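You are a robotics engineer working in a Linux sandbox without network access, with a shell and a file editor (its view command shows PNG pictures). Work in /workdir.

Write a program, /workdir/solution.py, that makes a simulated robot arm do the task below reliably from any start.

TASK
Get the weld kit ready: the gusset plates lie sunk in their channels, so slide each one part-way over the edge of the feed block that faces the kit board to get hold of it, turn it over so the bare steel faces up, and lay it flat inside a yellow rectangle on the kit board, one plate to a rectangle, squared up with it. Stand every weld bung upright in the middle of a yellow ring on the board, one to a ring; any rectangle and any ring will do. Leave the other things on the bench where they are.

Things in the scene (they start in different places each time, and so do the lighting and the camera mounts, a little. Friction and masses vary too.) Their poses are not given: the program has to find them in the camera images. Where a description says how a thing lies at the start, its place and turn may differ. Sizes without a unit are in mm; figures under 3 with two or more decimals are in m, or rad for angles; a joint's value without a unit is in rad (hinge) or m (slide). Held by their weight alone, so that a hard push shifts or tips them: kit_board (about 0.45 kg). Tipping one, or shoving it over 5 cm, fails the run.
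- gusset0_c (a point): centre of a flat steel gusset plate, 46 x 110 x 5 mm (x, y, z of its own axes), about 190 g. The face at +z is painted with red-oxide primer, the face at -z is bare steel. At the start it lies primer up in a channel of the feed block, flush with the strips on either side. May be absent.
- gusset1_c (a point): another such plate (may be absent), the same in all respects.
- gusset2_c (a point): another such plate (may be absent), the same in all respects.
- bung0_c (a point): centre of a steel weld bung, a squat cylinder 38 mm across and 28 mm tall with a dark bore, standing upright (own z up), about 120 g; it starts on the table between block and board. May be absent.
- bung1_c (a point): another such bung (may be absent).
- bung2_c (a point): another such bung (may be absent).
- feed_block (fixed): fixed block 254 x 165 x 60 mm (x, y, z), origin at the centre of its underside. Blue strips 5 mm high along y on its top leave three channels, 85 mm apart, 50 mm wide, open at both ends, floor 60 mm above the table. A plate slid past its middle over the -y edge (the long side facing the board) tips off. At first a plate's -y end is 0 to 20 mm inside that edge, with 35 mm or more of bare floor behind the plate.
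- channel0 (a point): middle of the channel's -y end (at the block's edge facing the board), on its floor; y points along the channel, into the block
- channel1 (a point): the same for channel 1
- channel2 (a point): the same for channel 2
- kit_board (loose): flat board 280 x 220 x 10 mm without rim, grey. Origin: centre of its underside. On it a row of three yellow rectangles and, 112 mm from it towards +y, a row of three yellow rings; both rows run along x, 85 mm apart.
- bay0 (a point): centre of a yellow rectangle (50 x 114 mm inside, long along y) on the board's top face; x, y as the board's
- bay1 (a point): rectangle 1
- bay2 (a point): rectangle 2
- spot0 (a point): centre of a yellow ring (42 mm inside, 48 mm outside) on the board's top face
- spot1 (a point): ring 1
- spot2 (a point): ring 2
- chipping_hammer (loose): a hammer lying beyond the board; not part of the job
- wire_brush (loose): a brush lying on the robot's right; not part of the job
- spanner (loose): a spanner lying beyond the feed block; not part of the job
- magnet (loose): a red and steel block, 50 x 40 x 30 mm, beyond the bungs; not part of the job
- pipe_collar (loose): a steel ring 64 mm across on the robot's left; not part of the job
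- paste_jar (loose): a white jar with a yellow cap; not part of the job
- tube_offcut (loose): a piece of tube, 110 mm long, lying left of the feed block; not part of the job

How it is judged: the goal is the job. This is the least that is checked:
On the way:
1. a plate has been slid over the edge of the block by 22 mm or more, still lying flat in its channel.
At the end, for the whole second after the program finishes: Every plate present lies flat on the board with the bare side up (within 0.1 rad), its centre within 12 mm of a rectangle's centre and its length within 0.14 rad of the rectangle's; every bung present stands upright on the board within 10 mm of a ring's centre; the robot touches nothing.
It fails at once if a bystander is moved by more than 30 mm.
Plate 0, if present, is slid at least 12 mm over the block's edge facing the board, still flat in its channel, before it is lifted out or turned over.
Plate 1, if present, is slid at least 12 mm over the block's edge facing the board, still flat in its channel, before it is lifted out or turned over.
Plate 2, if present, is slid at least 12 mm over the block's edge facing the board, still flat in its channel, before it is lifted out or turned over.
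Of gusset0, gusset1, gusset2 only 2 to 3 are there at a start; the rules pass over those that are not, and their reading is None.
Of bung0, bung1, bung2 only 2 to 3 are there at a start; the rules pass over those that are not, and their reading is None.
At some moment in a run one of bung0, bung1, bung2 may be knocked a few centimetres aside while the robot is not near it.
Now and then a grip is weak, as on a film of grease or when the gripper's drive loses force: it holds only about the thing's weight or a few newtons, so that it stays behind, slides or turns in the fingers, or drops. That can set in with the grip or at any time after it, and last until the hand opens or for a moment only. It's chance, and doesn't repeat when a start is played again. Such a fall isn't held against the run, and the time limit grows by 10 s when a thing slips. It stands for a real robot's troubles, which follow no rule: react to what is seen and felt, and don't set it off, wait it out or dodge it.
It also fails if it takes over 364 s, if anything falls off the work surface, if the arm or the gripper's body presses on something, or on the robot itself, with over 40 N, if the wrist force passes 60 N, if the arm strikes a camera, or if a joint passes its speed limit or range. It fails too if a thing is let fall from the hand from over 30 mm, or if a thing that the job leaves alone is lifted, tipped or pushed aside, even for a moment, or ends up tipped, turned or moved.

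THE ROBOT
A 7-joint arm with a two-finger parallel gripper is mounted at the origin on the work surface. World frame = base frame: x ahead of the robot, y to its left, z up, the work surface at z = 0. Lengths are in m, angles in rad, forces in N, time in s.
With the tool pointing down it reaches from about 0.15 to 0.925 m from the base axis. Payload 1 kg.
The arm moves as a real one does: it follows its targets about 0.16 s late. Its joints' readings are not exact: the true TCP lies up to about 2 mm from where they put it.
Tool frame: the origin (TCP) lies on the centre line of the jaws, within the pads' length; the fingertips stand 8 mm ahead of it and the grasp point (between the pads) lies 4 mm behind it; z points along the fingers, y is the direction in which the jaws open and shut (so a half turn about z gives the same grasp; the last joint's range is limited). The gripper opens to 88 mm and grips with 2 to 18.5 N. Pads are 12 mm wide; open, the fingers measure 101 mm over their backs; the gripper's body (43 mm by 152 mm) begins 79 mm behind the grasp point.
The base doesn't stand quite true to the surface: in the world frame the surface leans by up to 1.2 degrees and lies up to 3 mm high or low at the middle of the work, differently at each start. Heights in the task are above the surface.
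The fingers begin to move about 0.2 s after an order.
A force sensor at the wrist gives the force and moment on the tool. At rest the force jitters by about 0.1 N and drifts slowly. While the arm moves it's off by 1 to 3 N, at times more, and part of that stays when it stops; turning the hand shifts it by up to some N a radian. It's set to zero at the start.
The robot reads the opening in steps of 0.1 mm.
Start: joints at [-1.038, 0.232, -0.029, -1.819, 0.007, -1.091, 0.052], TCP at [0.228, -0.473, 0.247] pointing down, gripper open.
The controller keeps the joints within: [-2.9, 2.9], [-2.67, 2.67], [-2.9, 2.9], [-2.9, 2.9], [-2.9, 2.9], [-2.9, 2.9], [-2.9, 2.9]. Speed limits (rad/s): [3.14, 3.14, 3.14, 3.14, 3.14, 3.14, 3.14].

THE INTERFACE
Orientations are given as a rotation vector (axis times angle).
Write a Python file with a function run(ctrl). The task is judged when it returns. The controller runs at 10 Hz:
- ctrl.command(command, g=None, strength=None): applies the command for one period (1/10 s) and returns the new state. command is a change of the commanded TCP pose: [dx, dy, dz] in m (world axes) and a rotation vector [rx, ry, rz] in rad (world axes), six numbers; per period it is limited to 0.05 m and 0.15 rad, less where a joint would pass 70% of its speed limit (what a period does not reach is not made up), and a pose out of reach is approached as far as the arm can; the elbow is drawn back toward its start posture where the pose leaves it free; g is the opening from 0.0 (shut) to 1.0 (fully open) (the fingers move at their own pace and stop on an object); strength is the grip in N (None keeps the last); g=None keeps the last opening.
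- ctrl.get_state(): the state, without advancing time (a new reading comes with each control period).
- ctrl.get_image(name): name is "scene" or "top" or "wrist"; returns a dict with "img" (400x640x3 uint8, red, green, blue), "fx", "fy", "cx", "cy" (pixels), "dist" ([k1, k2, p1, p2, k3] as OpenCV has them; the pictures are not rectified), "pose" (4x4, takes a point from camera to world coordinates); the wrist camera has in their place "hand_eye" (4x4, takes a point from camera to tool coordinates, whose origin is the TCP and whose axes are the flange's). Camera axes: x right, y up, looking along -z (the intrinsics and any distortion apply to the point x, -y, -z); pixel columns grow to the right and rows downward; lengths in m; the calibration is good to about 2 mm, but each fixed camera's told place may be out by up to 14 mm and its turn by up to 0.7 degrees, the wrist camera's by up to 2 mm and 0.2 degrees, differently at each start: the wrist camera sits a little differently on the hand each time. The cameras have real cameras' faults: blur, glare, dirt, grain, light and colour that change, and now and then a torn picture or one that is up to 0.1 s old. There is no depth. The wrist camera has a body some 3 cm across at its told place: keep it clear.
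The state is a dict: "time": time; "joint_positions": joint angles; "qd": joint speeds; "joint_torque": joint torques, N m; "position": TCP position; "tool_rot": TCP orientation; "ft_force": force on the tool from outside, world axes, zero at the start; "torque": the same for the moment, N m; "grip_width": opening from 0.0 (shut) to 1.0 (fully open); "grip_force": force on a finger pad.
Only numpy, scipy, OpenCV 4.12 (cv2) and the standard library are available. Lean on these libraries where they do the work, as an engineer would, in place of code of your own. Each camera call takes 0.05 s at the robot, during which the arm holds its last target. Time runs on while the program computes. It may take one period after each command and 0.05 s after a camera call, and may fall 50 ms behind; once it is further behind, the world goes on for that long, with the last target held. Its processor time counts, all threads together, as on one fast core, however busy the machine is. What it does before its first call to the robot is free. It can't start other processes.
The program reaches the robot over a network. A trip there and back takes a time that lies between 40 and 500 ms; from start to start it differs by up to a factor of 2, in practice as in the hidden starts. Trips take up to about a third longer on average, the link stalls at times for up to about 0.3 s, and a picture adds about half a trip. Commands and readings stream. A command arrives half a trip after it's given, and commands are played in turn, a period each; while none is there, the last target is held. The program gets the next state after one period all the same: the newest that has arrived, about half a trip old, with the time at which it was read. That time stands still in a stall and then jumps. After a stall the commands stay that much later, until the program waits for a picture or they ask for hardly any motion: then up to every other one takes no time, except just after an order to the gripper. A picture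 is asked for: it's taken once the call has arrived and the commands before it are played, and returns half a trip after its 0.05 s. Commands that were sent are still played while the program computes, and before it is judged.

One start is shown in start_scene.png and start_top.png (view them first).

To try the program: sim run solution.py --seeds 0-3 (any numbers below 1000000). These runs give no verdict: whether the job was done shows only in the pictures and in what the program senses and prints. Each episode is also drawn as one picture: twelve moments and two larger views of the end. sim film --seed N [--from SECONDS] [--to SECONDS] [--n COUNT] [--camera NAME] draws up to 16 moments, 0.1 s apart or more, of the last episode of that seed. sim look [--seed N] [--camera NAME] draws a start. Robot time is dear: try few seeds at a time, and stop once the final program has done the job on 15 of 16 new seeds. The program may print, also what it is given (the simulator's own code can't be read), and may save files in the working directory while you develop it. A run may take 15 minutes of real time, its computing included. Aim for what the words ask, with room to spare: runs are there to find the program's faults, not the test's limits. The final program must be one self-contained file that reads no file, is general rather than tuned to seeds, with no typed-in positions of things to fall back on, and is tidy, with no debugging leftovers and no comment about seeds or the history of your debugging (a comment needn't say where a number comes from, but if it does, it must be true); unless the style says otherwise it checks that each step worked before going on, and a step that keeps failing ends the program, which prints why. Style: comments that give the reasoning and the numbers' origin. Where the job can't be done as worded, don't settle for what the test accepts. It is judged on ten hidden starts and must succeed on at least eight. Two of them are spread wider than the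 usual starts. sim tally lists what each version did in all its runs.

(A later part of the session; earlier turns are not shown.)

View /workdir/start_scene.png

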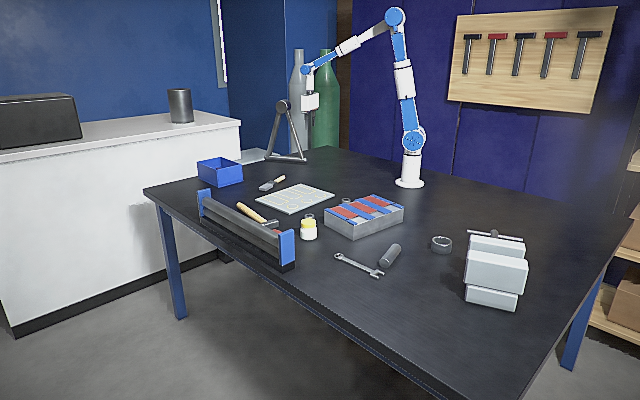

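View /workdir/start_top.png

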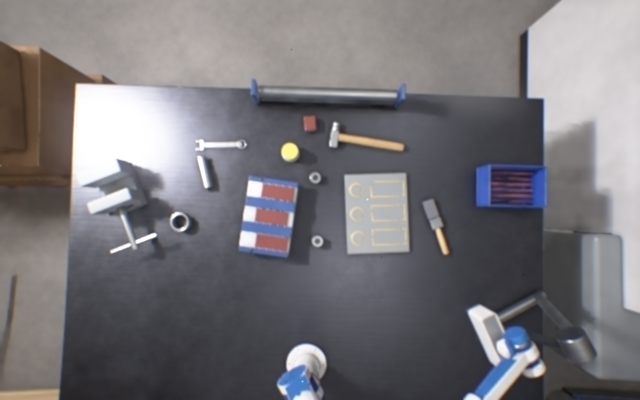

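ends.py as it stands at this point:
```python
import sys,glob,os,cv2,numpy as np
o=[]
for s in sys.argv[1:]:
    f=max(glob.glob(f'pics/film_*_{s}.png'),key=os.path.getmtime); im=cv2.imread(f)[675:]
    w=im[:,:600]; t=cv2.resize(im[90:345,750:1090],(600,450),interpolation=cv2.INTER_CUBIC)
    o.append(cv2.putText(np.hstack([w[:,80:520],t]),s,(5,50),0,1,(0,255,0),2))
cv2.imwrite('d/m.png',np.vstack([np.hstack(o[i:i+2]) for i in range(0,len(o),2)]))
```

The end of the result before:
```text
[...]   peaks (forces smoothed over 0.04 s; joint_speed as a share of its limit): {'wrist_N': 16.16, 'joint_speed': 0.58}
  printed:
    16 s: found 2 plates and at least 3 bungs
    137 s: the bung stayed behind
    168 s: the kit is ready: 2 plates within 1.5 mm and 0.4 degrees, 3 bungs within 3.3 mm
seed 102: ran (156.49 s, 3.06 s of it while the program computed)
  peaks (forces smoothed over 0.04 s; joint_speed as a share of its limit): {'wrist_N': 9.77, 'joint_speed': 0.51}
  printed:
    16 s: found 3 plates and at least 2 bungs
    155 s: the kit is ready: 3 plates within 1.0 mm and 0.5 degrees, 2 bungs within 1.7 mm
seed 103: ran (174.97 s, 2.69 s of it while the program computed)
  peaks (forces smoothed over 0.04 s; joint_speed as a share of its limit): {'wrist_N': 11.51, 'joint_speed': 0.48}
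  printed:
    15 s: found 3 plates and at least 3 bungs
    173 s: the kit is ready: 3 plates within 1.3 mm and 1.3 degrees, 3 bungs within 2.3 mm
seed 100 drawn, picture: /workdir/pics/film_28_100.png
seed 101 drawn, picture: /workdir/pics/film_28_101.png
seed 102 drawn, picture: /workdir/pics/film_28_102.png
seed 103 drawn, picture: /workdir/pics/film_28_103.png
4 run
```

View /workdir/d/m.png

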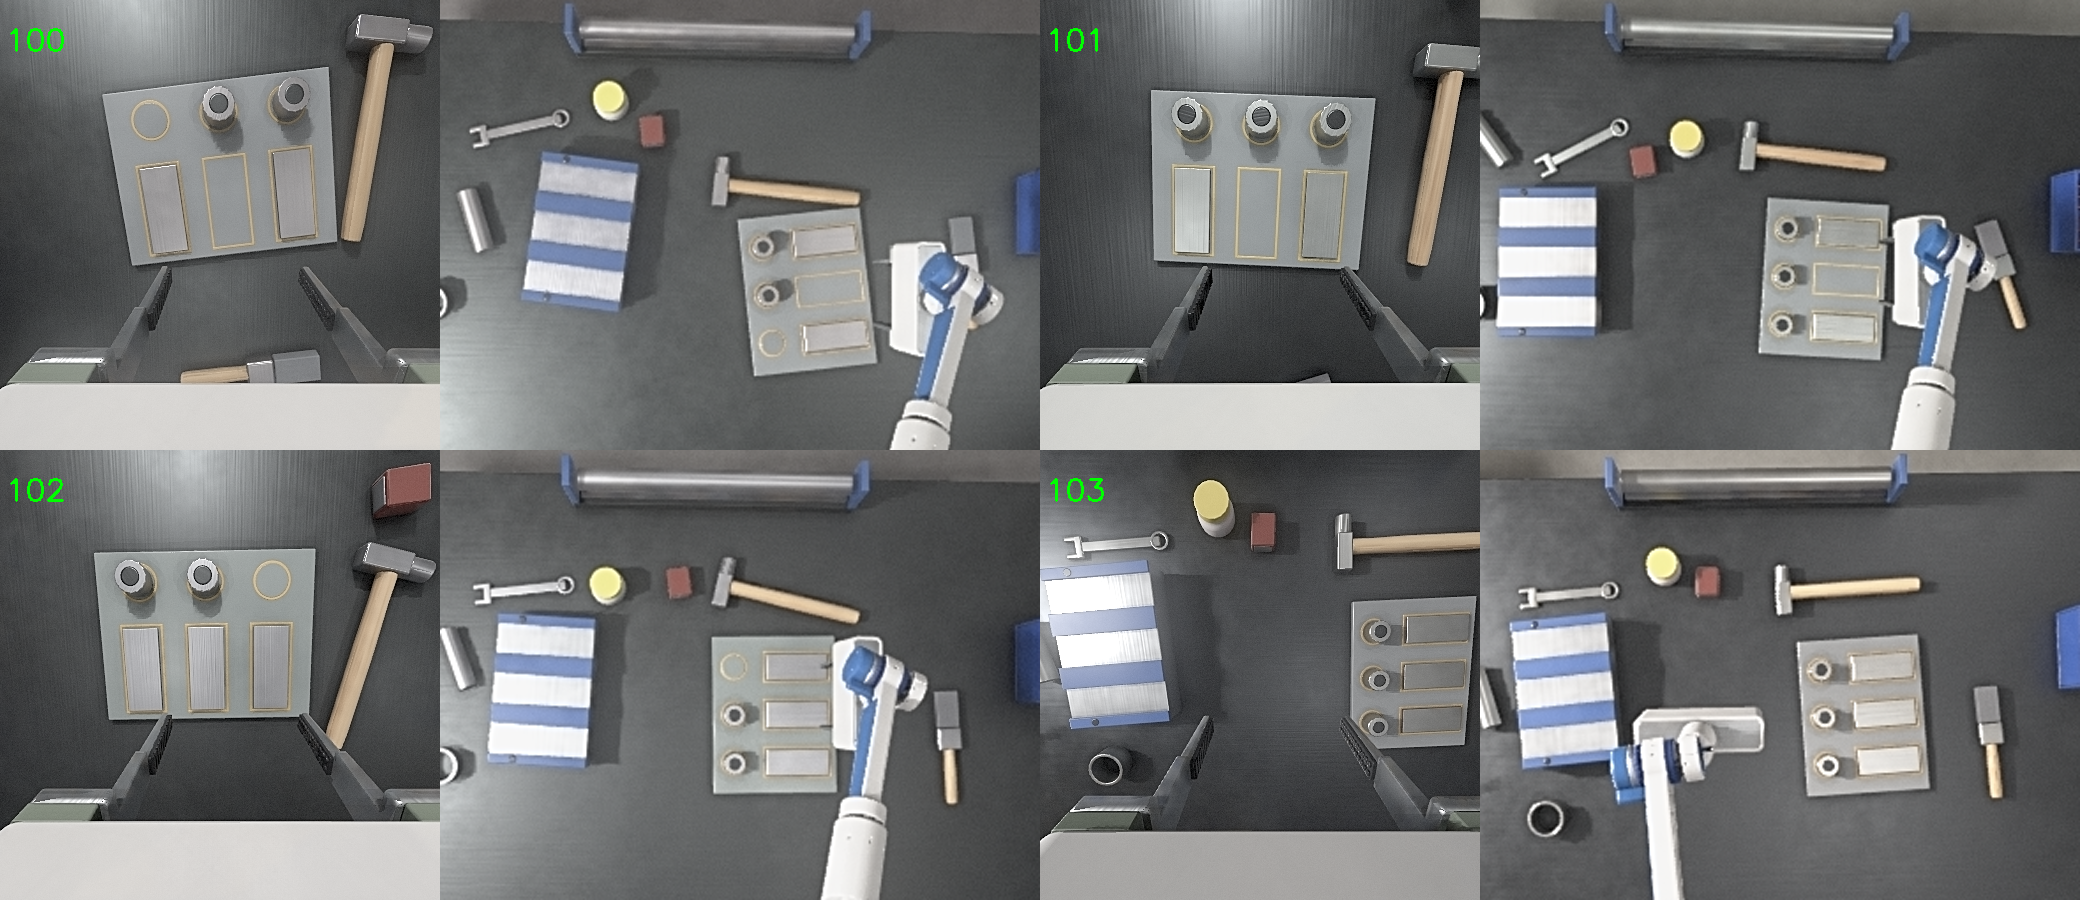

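```bash
cd /workdir; sim run solution.py --seeds 104-109; python3 ends.py 104 105 106 107 108 109
```

View /workdir/d/m.png

```text
seed 104: ran (170.04 s, 2.36 s of it while the program computed)
  peaks (forces smoothed over 0.04 s; joint_speed as a share of its limit): {'wrist_N': 10.09, 'joint_speed': 0.56}
  printed:
    14 s: found 3 plates and at least 3 bungs
    168 s: the kit is ready: 3 plates within 2.0 mm and 0.3 degrees, 3 bungs within 1.0 mm
seed 105: ran (147.23 s, 2.8 s of it while the program computed)
  peaks (forces smoothed over 0.04 s; joint_speed as a share of its limit): {'wrist_N': 8.45, 'joint_speed': 0.51}
  printed:
    14 s: found 2 plates and at least 3 bungs
    103 s: the bung stayed behind
    146 s: the kit is ready: 2 plates within 1.3 mm and 1.0 degrees, 3 bungs within 1.3 mm
seed 106: ran (146.29 s, 2.82 s of it while the program computed)
  peaks (forces smoothed over 0.04 s; joint_speed as a share of its limit): {'wrist_N': 10.43, 'joint_speed': 0.54}
  printed:
    16 s: found 2 plates and at least 3 bungs
    144 s: the kit is ready: 2 plates within 0.8 mm and 0.5 degrees, 3 bungs within 1.5 mm
seed 107: ran (119.72 s, 2.07 s of it while the program computed)
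  peaks (forces smoothed over 0.04 s; joint_speed as a share of its limit): {'wrist_N': 10.75, 'joint_speed': 0.63}
  printed:
    14 s: found 2 plates and at least 2 bungs
    118 s: the kit is ready: 2 plates within 2.1 mm and 0.7 degrees, 2 bungs within 2.2 mm
seed 108: ran (121.34 s, 2.08 s of it while the program computed)
  peaks (forces smoothed over 0.04 s; joint_speed as a share of its limit): {'wrist_N': 8.61, 'joint_speed': 0.42}
  printed:
    15 s: found 2 plates and at least 2 bungs
    120 s: the kit is ready: 2 plates within 1.0 mm and 0.5 degrees, 2 bungs within 1.6 mm
seed 109: ran (125.95 s, 2.58 s of it while the program computed)
  peaks (forces smoothed over 0.04 s; joint_speed as a share of its limit): {'wrist_N': 7.71, 'joint_speed': 0.53}
  printed:
    15 s: found 2 plates and at least 2 bungs
    124 s: the kit is ready: 2 plates within 2.0 mm and 0.7 degrees, 2 bungs within 3.6 mm
seed 104 drawn, picture: /workdir/pics/film_34_104.png
seed 105 drawn, picture: /workdir/pics/film_34_105.png
seed 106 drawn, picture: /workdir/pics/film_34_106.png
seed 107 drawn, picture: /workdir/pics/film_34_107.png
seed 108 drawn, picture: /workdir/pics/film_34_108.png
seed 109 drawn, picture: /workdir/pics/film_34_109.png
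6 run
```

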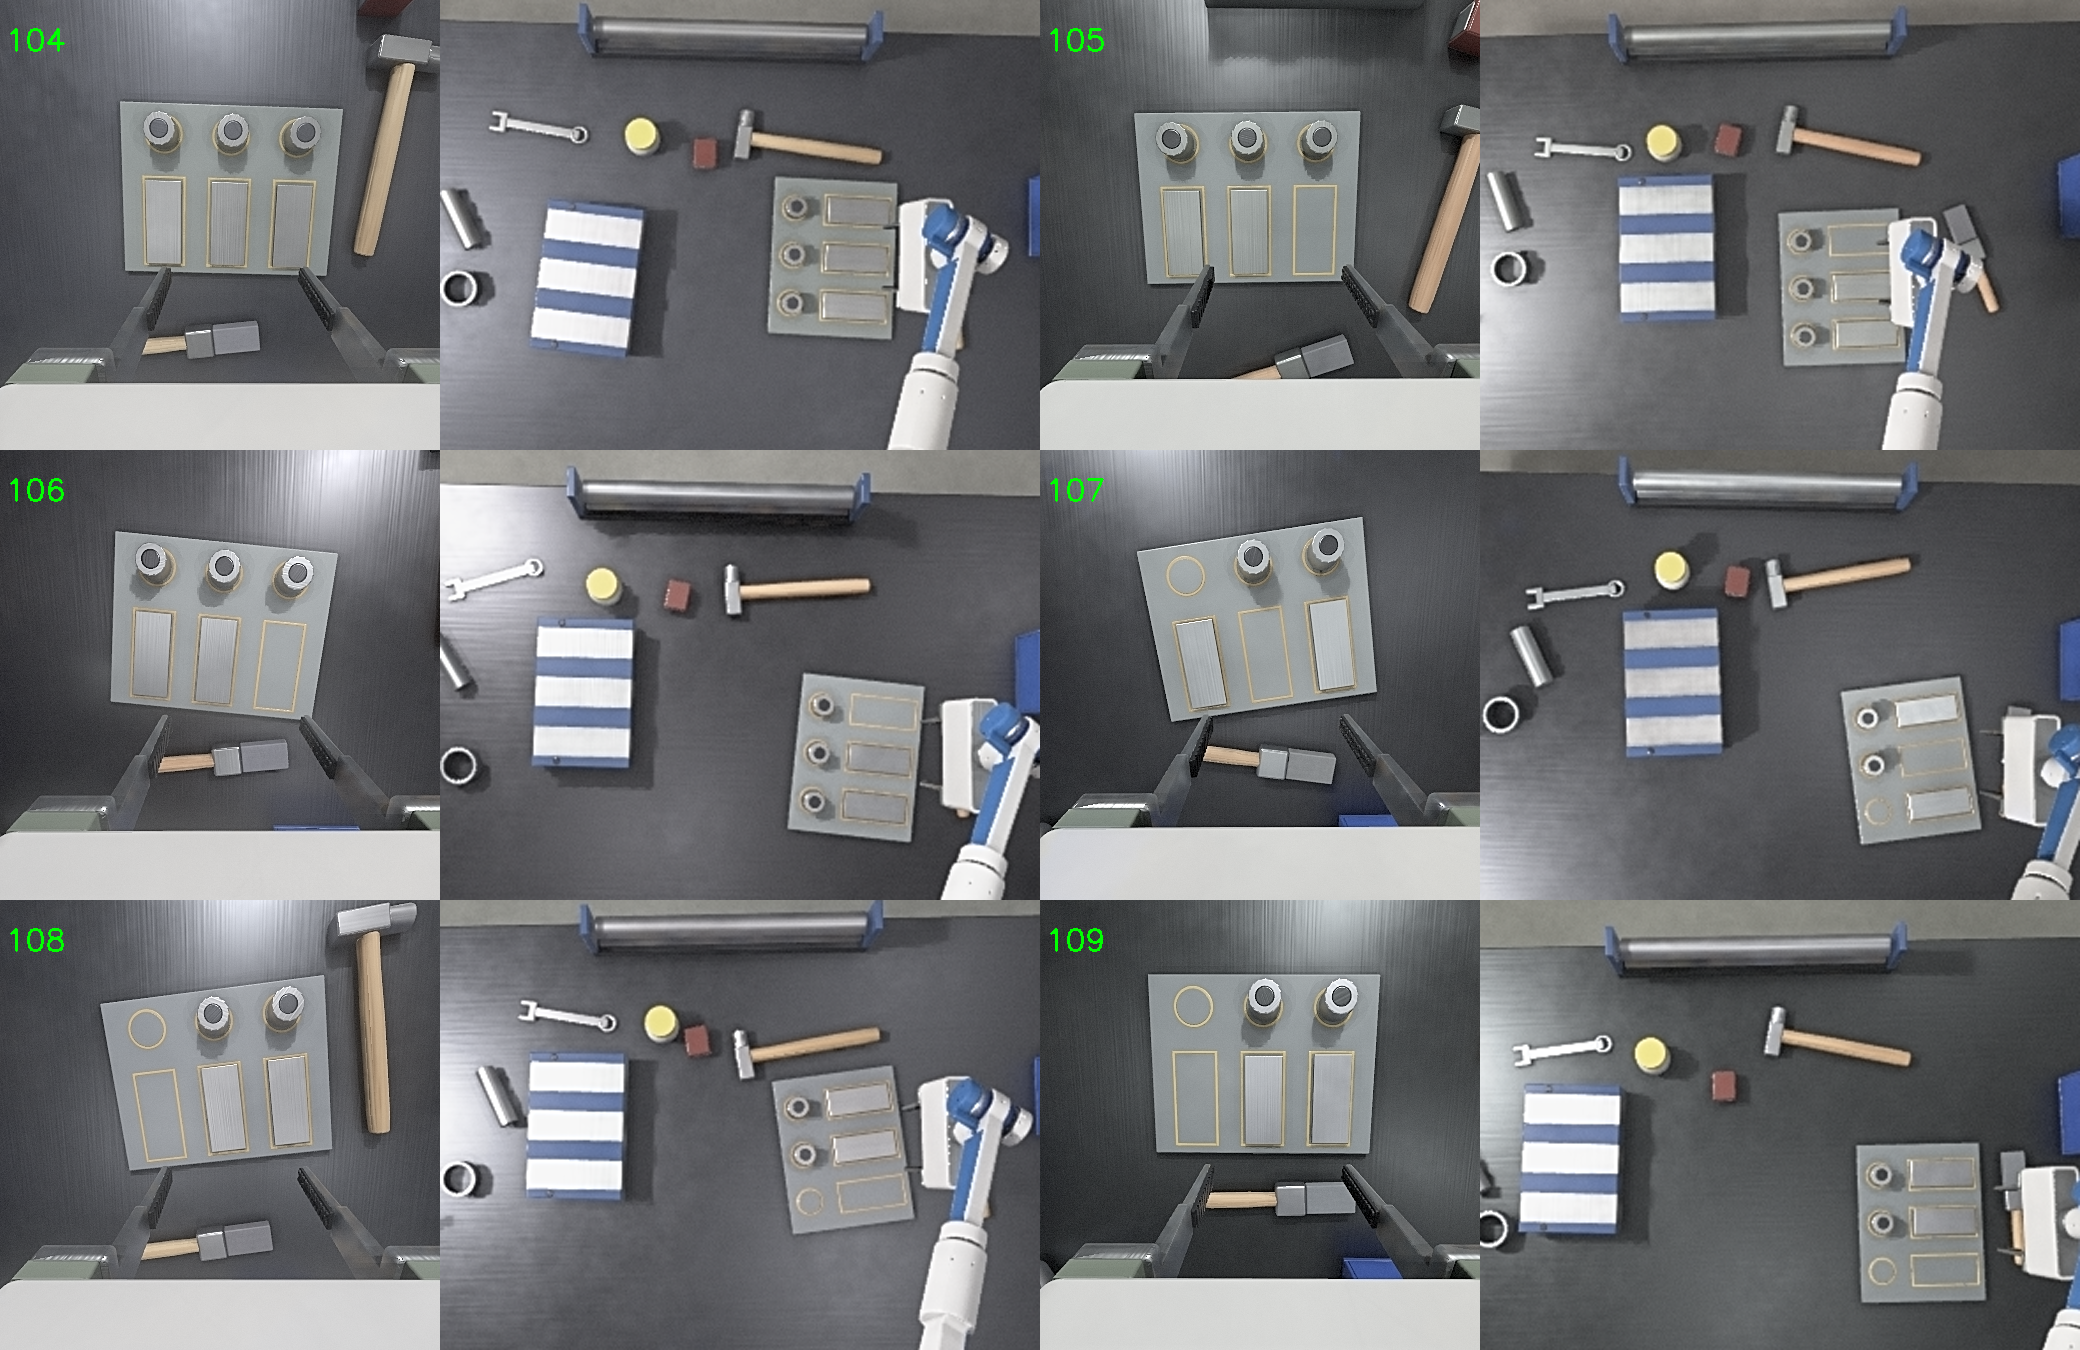

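```bash
cd /workdir; sim run solution.py --seeds 110-115; python3 ends.py 110 111 112 113 114 115; for s in $(seq 100 115); do sim film --seed $s --n 2 --camera top; done | tee d/list | tail -2; python3 -c "
import cv2;print(cv2.imread(open('d/list').read().split()[-1]).shape)"
```

View /workdir/d/m.png

```text
seed 110: ran (173.19 s, 3.88 s of it while the program computed)
  peaks (forces smoothed over 0.04 s; joint_speed as a share of its limit): {'wrist_N': 10.71, 'joint_speed': 0.68}
  printed:
    19 s: found 3 plates and at least 2 bungs
    172 s: the kit is ready: 3 plates within 4.5 mm and 0.7 degrees, 2 bungs within 1.7 mm
seed 111: ran (145.46 s, 2.72 s of it while the program computed)
  peaks (forces smoothed over 0.04 s; joint_speed as a share of its limit): {'wrist_N': 9.44, 'joint_speed': 0.64}
  printed:
    16 s: found 2 plates and at least 2 bungs
    113 s: the bung stayed behind
    144 s: the kit is ready: 2 plates within 2.3 mm and 0.8 degrees, 2 bungs within 3.5 mm
seed 112: ran (183.27 s, 2.5 s of it while the program computed)
  peaks (forces smoothed over 0.04 s; joint_speed as a share of its limit): {'wrist_N': 11.73, 'joint_speed': 0.68}
  printed:
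    16 s: found 3 plates and at least 3 bungs
    182 s: the kit is ready: 3 plates within 1.0 mm and 0.8 degrees, 3 bungs within 3.6 mm
seed 113: ran (175.92 s, 2.26 s of it while the program computed)
  peaks (forces smoothed over 0.04 s; joint_speed as a share of its limit): {'wrist_N': 10.95, 'joint_speed': 0.51}
  printed:
    16 s: found 3 plates and at least 3 bungs
    174 s: the kit is ready: 3 plates within 0.8 mm and 0.7 degrees, 3 bungs within 2.5 mm
seed 114: ran (179.37 s, 3.67 s of it while the program computed)
  peaks (forces smoothed over 0.04 s; joint_speed as a share of its limit): {'wrist_N': 8.96, 'joint_speed': 0.6}
  printed:
    16 s: found 3 plates and at least 2 bungs
    178 s: the kit is ready: 3 plates within 2.1 mm and 0.7 degrees, 2 bungs within 2.9 mm
seed 115: ran (142.58 s, 2.38 s of it while the program computed)
  peaks (forces smoothed over 0.04 s; joint_speed as a share of its limit): {'wrist_N': 11.14, 'joint_speed': 0.57}
  printed:
    19 s: found 2 plates and at least 2 bungs
    141 s: the kit is ready: 2 plates within 1.5 mm and 0.7 degrees, 2 bungs within 2.8 mm
seed 110 drawn, picture: /workdir/pics/film_40_110.png
seed 111 drawn, picture: /workdir/pics/film_40_111.png
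seed 112 drawn, picture: /workdir/pics/film_40_112.png
seed 113 drawn, picture: /workdir/pics/film_40_113.png
seed 114 drawn, picture: /workdir/pics/film_40_114.png
seed 115 drawn, picture: /workdir/pics/film_40_115.png
6 run
picture: /workdir/pics/part_15_114.png
picture: /workdir/pics/part_16_115.png
(450, 1200, 3)
```

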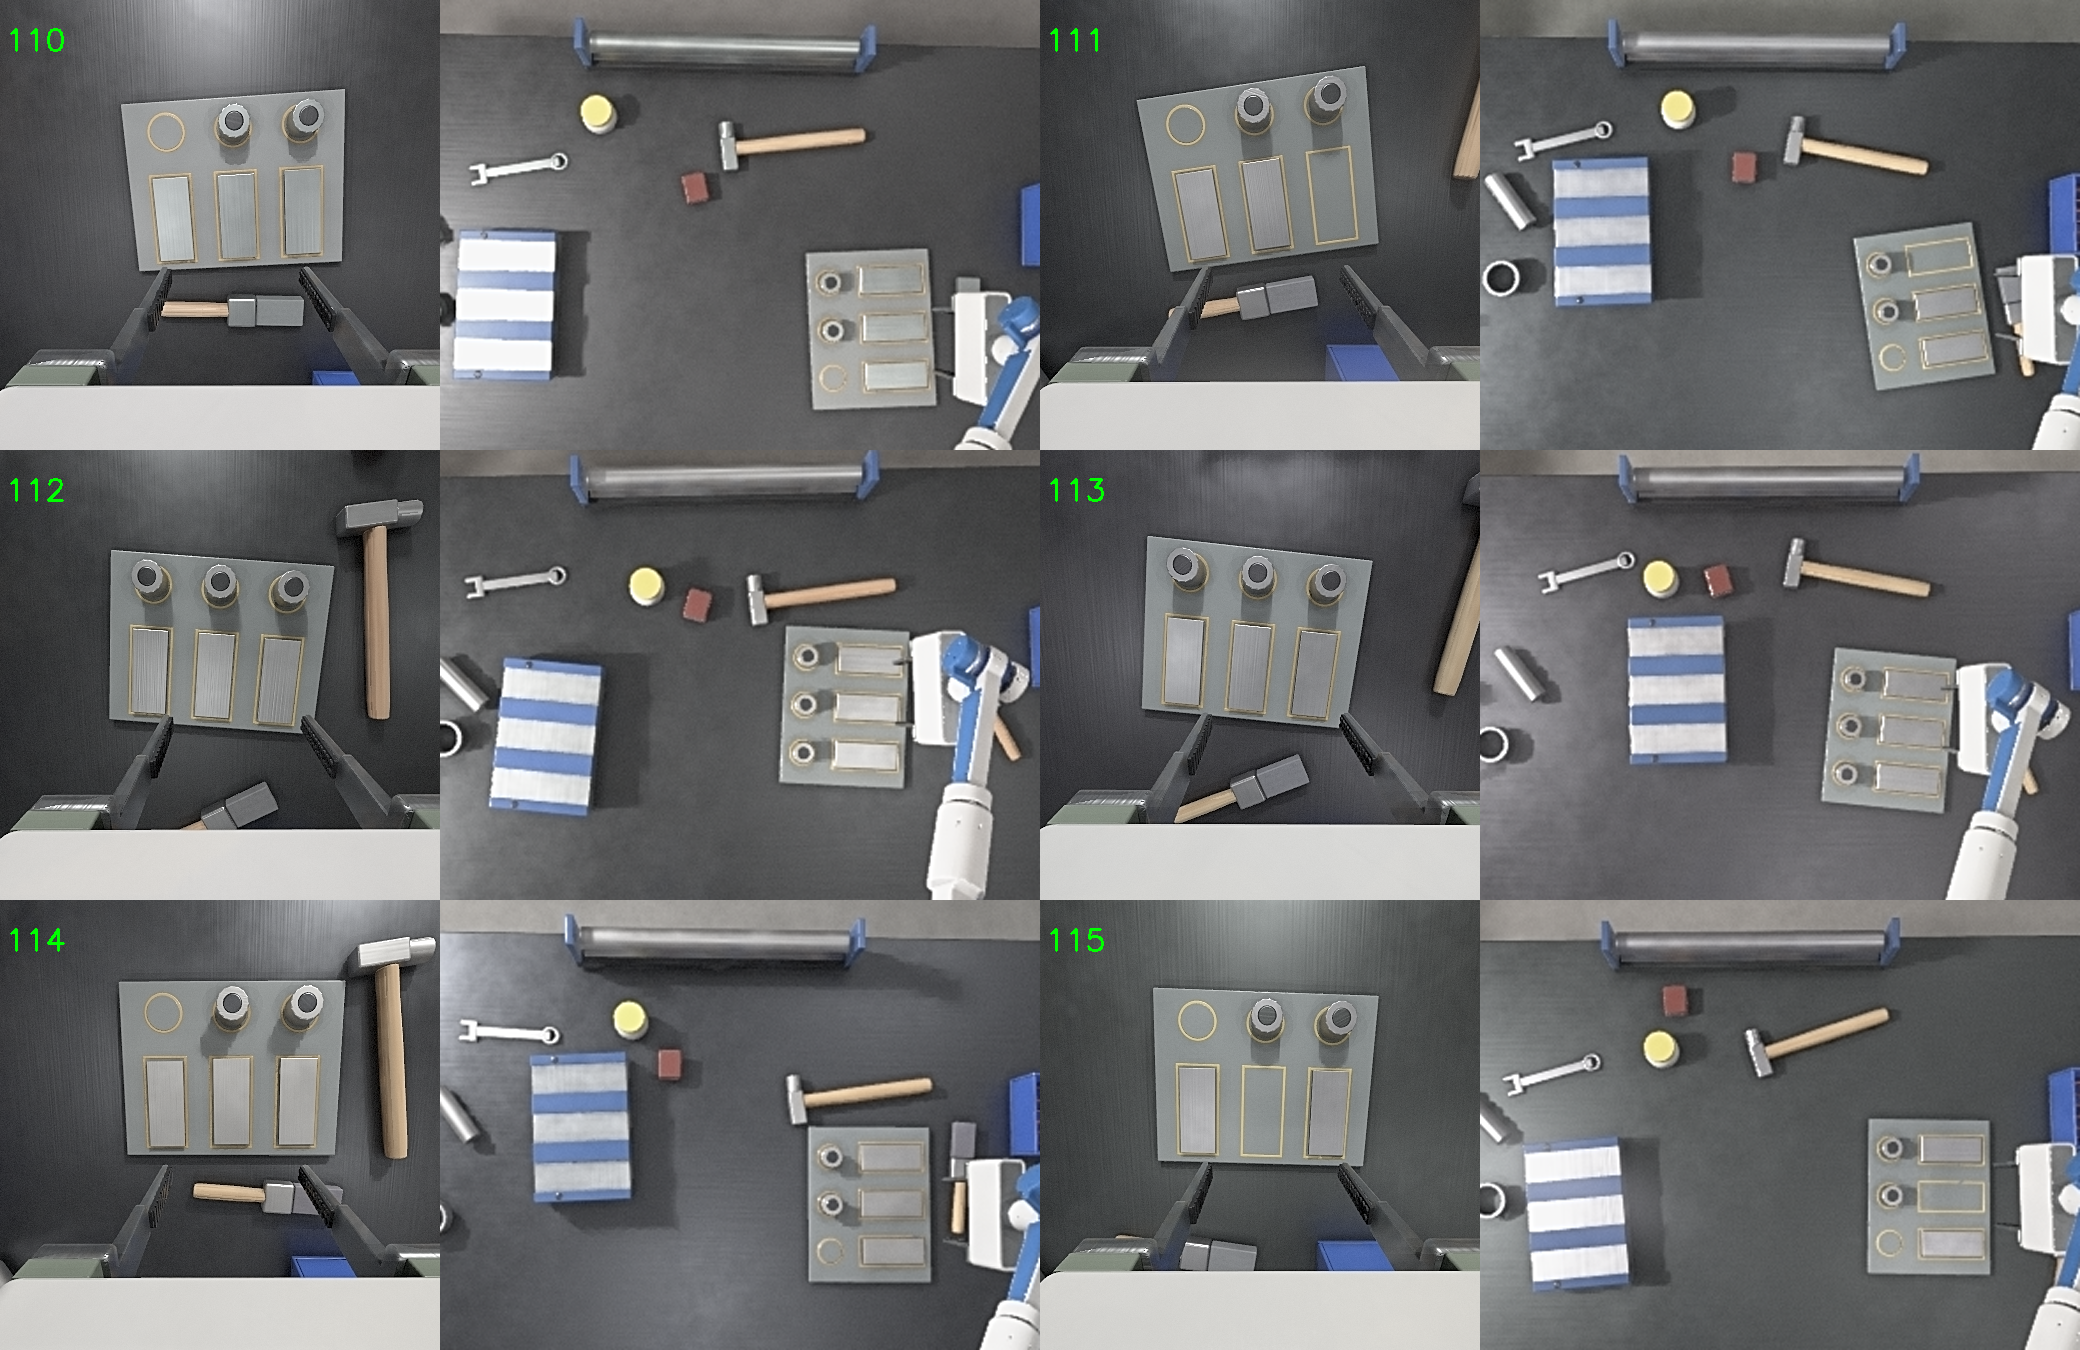

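```bash
cd /workdir; python3 - <<'E'
import cv2,numpy as np
o=[]
for l in open('d/list'):
    f=l.split()[-1]; g=cv2.imread(f,0); a,b=g[90:330,110:510],g[90:330,710:1110]
    o.append(cv2.putText(cv2.resize(np.dstack([b,b,a]),None,fx=1.25,fy=1.25),f[-7:-4],(5,25),0,.7,(0,255,0),2))
cv2.imwrite('d/m.png',np.vstack([np.hstack(o[i:i+4]) for i in range(0,16,4)]))
E
sim tally | tail -25; sed -n 1095,1315p solution.py
```

View /workdir/d/m.png

```text
versions 1-3: 5 runs
version 4, p3.py: 4 runs, on seeds 0,3-5; peak wrist force 14 N, highest fall 4 mm, largest shift of a thing to be left alone 0 mm
version 5, dev.py: 3 runs, on seeds 0-2; peak wrist force 19 N, highest fall 4 mm, largest shift of a thing to be left alone 0 mm
version 6, i6.py: 1 runs, on seeds 6; peak wrist force 16 N, highest fall 38 mm, largest shift of a thing to be left alone 0 mm
version 7, i3.py: 1 runs, on seeds 3; peak wrist force 26 N, highest fall 35 mm, largest shift of a thing to be left alone 0 mm
version 8, i4.py: 1 runs, on seeds 4; peak wrist force 10 N, highest fall 36 mm, largest shift of a thing to be left alone 0 mm
version 9, i5.py: 1 runs, on seeds 5; peak wrist force 11 N, highest fall 30 mm, largest shift of a thing to be left alone 0 mm
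version 10, i5.py: 1 runs, on seeds 5; peak wrist force 11 N, highest fall 3 mm, largest shift of a thing to be left alone 0 mm
version 11, i1.py: 1 runs, on seeds 1; peak wrist force 40 N, highest fall 18 mm, largest shift of a thing to be left alone 0 mm
version 12, i5.py: 1 runs, on seeds 5; peak wrist force 55 N, highest fall 30 mm, largest shift of a thing to be left alone 0 mm
version 13, i7.py: 1 runs, on seeds 7; peak wrist force 13 N, highest fall 73 mm, largest shift of a thing to be left alone 0 mm
version 14, dev.py: 4 runs, on seeds 8-11; peak wrist force 14 N, highest fall 3 mm, largest shift of a thing to be left alone 0 mm
version 15, solution.py as it stands: 16 runs, on seeds 100-115; peak wrist force 16 N, highest fall 13 mm, largest shift of a thing to be left alone 0 mm
            elif "board" in views:
                score, found = finder.level(cell.bay(self.number))
                if self.believe(score, found, finder) and self.in_place():
                    return
                if score > self.CERTAIN and len(views) > 1:
                    break
        else:
            fits = [finder.level(cell.bay(self.number)), finder.anywhere(mouth)]
            if best_of(fits)[0] < self.CERTAIN:
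                fits.append(finder.anywhere(mouth))     # the search is random, so a second one can do better
            score, found = best_of(fits)
            if self.felt_home and score < self.CERTAIN:     # too weak to contradict the fingers
                score, found = fits[0]
                if score <= self.FOUND:
                    cell.report(f"plate {self.number} does not show against the board; only the fingers confirm it")
                    self.pose, self.primer_up = cell.bay(self.number) @ flat(z=PLATE_T / 2), False
                    return
            if not self.believe(score, found, finder):
                raise Failure(f"plate {self.number} is nowhere to be seen")
        # A bung that has vanished may be under the plate, so it is assumed where it was.
        self.bungs_near = cell.bungs_in(views.values())
        if len(self.bungs_near) < len(cell.bungs_at_start):
            self.bungs_near += cell.bungs_at_start

    def believe(self, score, found, finder):
        if score > self.FOUND:
            self.pose, self.confidence = found, score
            self.primer_up = finder.shows_primer(found)
        return score > self.FOUND

    def bring_home(self, others):
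        """Do whatever the plate's present lie calls for, until it is in its rectangle."""
        cell = self.cell
        for _ in range(7):
            if self.in_place():
                return
            expected, self.felt_home = "block", False
            try:
                if self.in_channel():
                    mouth = slide_out(cell, self.number)
                    take_overhang(cell, mouth)
                    expected = "board"
                    lay_over(cell, mouth, cell.bay(self.number))
                elif self.primer_up:    # only at the block's edge can it be gripped for turning
                    cell.report(f"taking plate {self.number} back to its channel")
                    carry_flat(cell, self.pose, cell.mouth(self.number) @ flat(y=65 * MM), self.bungs_near)
                else:
                    cell.report(f"setting plate {self.number} right")
                    expected = "board"
                    carry_flat(cell, self.pose, cell.bay(self.number), self.bungs_near)
                    self.corrections += 1
                self.felt_home = expected == "board"
            except Setback as setback:
                cell.recover(setback)
            self.locate(others, expected, {})
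        if not self.in_place():
            raise Failure(f"plate {self.number} is not in its rectangle after seven tries")


# ---------------------------------------------------------------- handling the bungs

BUNG_OPENING = 2 * BUNG_R + 14 * MM     # 7 mm to spare on either side


def bung_heading(cell, view, point, neighbours, preferred):
    """The hand's heading that leaves the fingers most room round a bung's top at `point`."""
    def cost(yaw):
        tool = hand(*point, yaw=yaw)
        room = min(cell.finger_room(tool, BUNG_OPENING, neighbours), 12 * MM)
        # Things without a model here (hammer, magnet) show as uneven colour under the fingers.
        low = flat(z=-10 * MM) @ tool
        prints = np.vstack([finger_prints(low, BUNG_OPENING + extra) for extra in (6 * MM, 20 * MM)])
        clutter = view.sample(prints[None])[0][0].std(axis=0).max()
        return -room / MM + min(clutter / 8, 6) + 2 * abs(yaw - preferred)

    return min(np.arange(-160, 21, 10) * DEG, key=cost)


def stand_bung(cell, point, ring):
    """Take the bung last seen at `point` and stand it on the ring."""
    arm = cell.arm
    # The fingers go down only once two pictures in a row agree on its place, as it may have been
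    # knocked or a picture torn. The heading changes in case glare hides it.
    for yaw in (-90 * DEG, -45 * DEG, 0):
        cell.travel(hand(*point[:2], point[2] + 0.1, yaw=yaw) @ flat(x=-35 * MM), opening=JAW_SPAN)
        view = cell.look()
        seen = sorted(cell.bungs_in([view], near=point), key=lambda bung: apart(bung, point))
        moved = apart(seen[0], point) if seen else np.inf
        if moved < BUNG_R:
            point = seen[0]
        if moved < 5 * MM:
            break
    else:
        cell.false_bungs.append(point)
        raise Setback("a close look shows no bung where one was seen")
    yaw = bung_heading(cell, view, point, seen[1:], yaw)
    # Fingertips 6 mm above what the bung stands on, or 4 mm above the board if they would meet its edge.
    down = hand(*point[:2], point[2] - BUNG_H + 6 * MM + TIP, yaw=yaw)
    if cell.off_board(finger_prints(down, BUNG_OPENING)).min() < 5 * MM:
        down[2, 3] += max(0, BOARD_Z + 4 * MM + TIP - (inv(cell.layout.board) @ down)[2, 3])
    arm.jaws(BUNG_OPENING)
    arm.move(flat(z=60 * MM) @ down)
    arm.settle()
    arm.move(down, 0.1)
    arm.settle()
    arm.grip()
    cell.check_holds(2 * BUNG_R, "the jaws missed the bung")
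    depth = down[2, 3] - point[2]
    top = apply(ring, [0, 0, BUNG_H])
    over = hand(*top[:2], top[2] + depth + BUNG_H + 8 * MM, yaw=-90 * DEG)      # 8 mm over the other bungs
    arm.move(flat(z=over[2, 3] - down[2, 3]) @ down, 0.15)
    arm.settle()
    cell.check_holds(2 * BUNG_R, "the bung stayed behind")
    lifted = arm.target
    arm.move(over, 0.25)
    view = cell.look()
    cell.check_holds(2 * BUNG_R, "the bung slipped out of the fingers")
    neighbours = cell.bungs_in([view], near=top)
    if any(apart(bung, top) < 2 * BUNG_R + 3 * MM for bung in neighbours):
        arm.move(lifted, 0.25)
        raise Setback("another bung has got in the way on the ring")
    place = hand(*top[:2], top[2] + depth, yaw=bung_heading(cell, view, top, neighbours, -90 * DEG))
    arm.move(flat(z=BUNG_H + 8 * MM) @ place)
    # The last stretch goes by touch, since the bung may have slid down in the fingers.
    arm.move(flat(z=15 * MM) @ place, 0.06)
    contact = arm.touch_down(15 * MM, 15 * MM)
    cell.check_holds(2 * BUNG_R, "the bung slipped out of the fingers")
    if contact is None:
        raise Setback("the bung did not meet the board")
    arm.open(BUNG_OPENING)


def sort_bungs(cell, bungs, tolerance):
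    """(the bungs that are not in the middle of a ring, the rings that have no bung in their middle)."""
    rings = [cell.ring(k) for k in range(3)]
    return ([b for b in bungs if all(apart(b, ring[:3, 3]) > tolerance for ring in rings)],
            [ring for ring in rings if all(apart(b, ring[:3, 3]) > tolerance for b in bungs)])


def stand_bungs(cell, bungs, tolerance):
    """One pass over the loose bungs. The nearest pair of bung and ring goes first, so a bung that
    lies across a ring is out of the way before another one is brought to it."""
    loose, rings = sort_bungs(cell, bungs, tolerance)
    while loose and rings:
        gaps = [[apart(bung, ring[:3, 3]) for ring in rings] for bung in loose]
        i, k = np.unravel_index(np.argmin(gaps), (len(loose), len(rings)))
        try:
            stand_bung(cell, loose.pop(i), rings.pop(k))
        except Setback as setback:
            cell.recover(setback)
            return


# ---------------------------------------------------------------- the job

def find_all_bungs(cell, count, views):
    """The bungs, from the picture of the board and as many further ones as it takes to see `count`."""
    bungs = cell.bungs_in([views["board"]], near=cell.ring(1)[:3, 3])
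    for name in ("middle", "top", "block"):
        if len(bungs) < count:
            views[name] = cell.look_from(name)
            bungs += [new for new in cell.bungs_in([views[name]]) if is_new(new, bungs)]
    return bungs


def report_kit(cell, plates, bungs):
    x, y, _, turn = np.transpose([plate.offset_from(cell.bay(plate.number)) for plate in plates])
    off_ring = max(min(apart(bung, cell.ring(k)[:3, 3]) for k in range(3)) for bung in bungs)
    cell.report(f"the kit is ready: {len(plates)} plates within {np.hypot(x, y).max() / MM:.1f} mm and "
                f"{abs(turn).max() / DEG:.1f} degrees, {len(bungs)} bungs within {off_ring / MM:.1f} mm")


def make_kit(ctrl):
    cell = Cell(ctrl)
    plates = [Plate(cell, k) for k in cell.plate_channels()]
    # One picture may miss a bung, and all together may show a knocked one twice or a false one.
    fewest, most = len(cell.bungs_at_start), min(3, len(cell.bungs_in(cell.survey)))
    cell.report(f"found {len(plates)} plates and at least {fewest} bungs")
    if len(plates) < 2 or most < 2:
        raise Failure("there should be at least two plates and two bungs")

    # Plates first: while one is laid, the hand and its camera are low over the rings.
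    for plate in plates:
        plate.bring_home(plates)

    plates_checked, fruitless = False, 0
    for attempt in range(9):
        # The ring leaves 2 mm, and well placed bungs were measured up to 3 mm out. If one is still a
        # little further out on later passes, the measurement is the likelier fault.
        tolerance = (5 if attempt < 3 else 7) * MM
        views = {"board": cell.look_from("board")}
        cell.layout.follow_board(views["board"])
        bungs = find_all_bungs(cell, most, views)
        most = max(fewest, min(len(bungs), 3))
        if sort_bungs(cell, bungs, tolerance)[0]:
            stand_bungs(cell, bungs, tolerance)
            plates_checked = False
        elif len(bungs) < fewest:
            fruitless += 1
            if fruitless == 2:
                raise Failure("one of the bungs is not to be seen standing upright anywhere")
        else:
            bungs_seen_at = cell.arm.time
            if not plates_checked:      # something that fell or was knocked may have shifted one
                for plate in plates:
                    plate.locate(plates, "board", views)
                for plate in plates:
                    plate.bring_home(plates)
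                plates_checked = True
            if cell.arm.time == bungs_seen_at:      # no new readings; otherwise check the bungs again
                return report_kit(cell, plates, bungs)
    raise Failure("the bungs are not all in rings after nine passes")


def run(ctrl):
    try:
        make_kit(ctrl)
    except (Failure, Setback) as reason:
        print(f"Stopped: {reason}")
```

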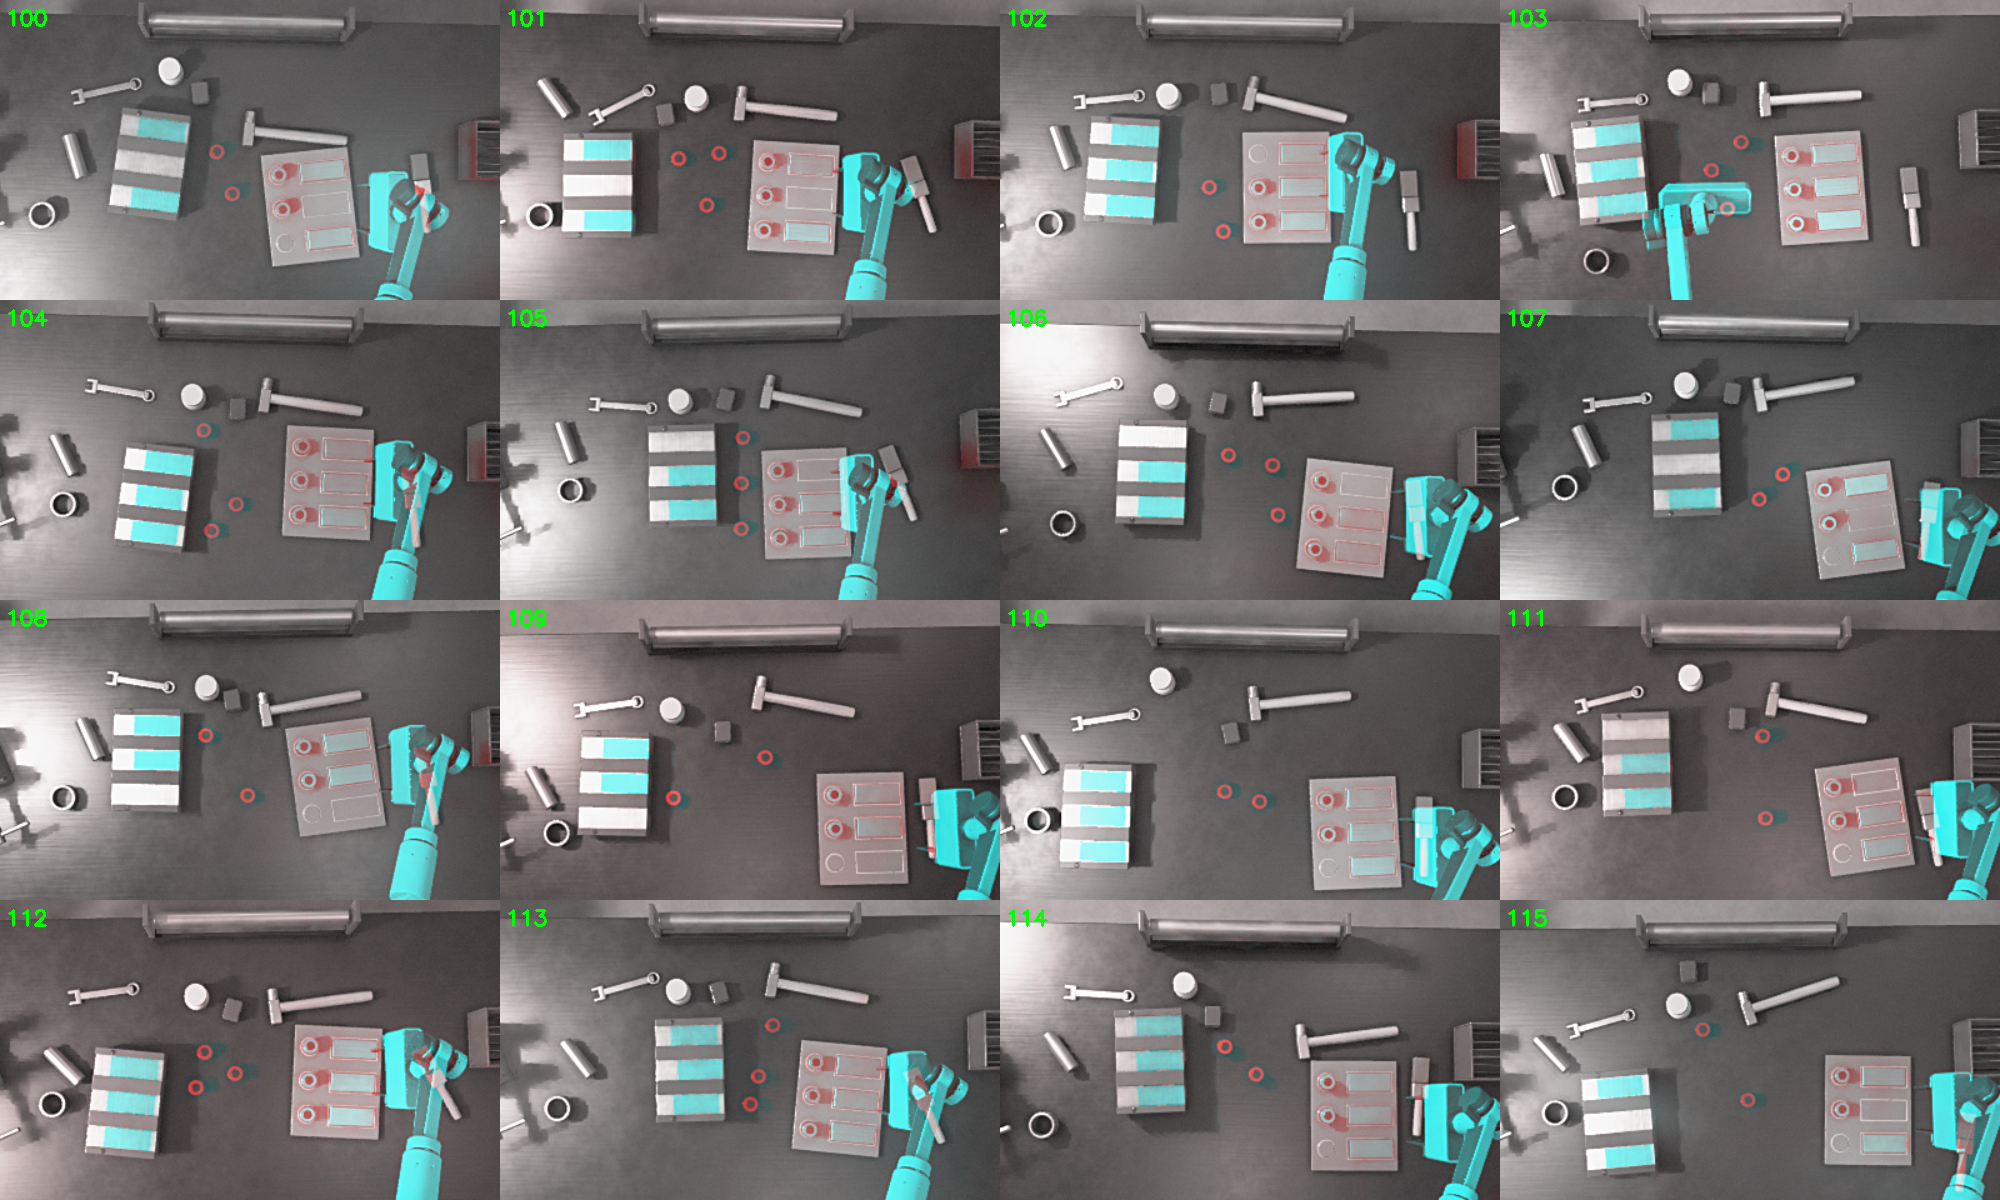

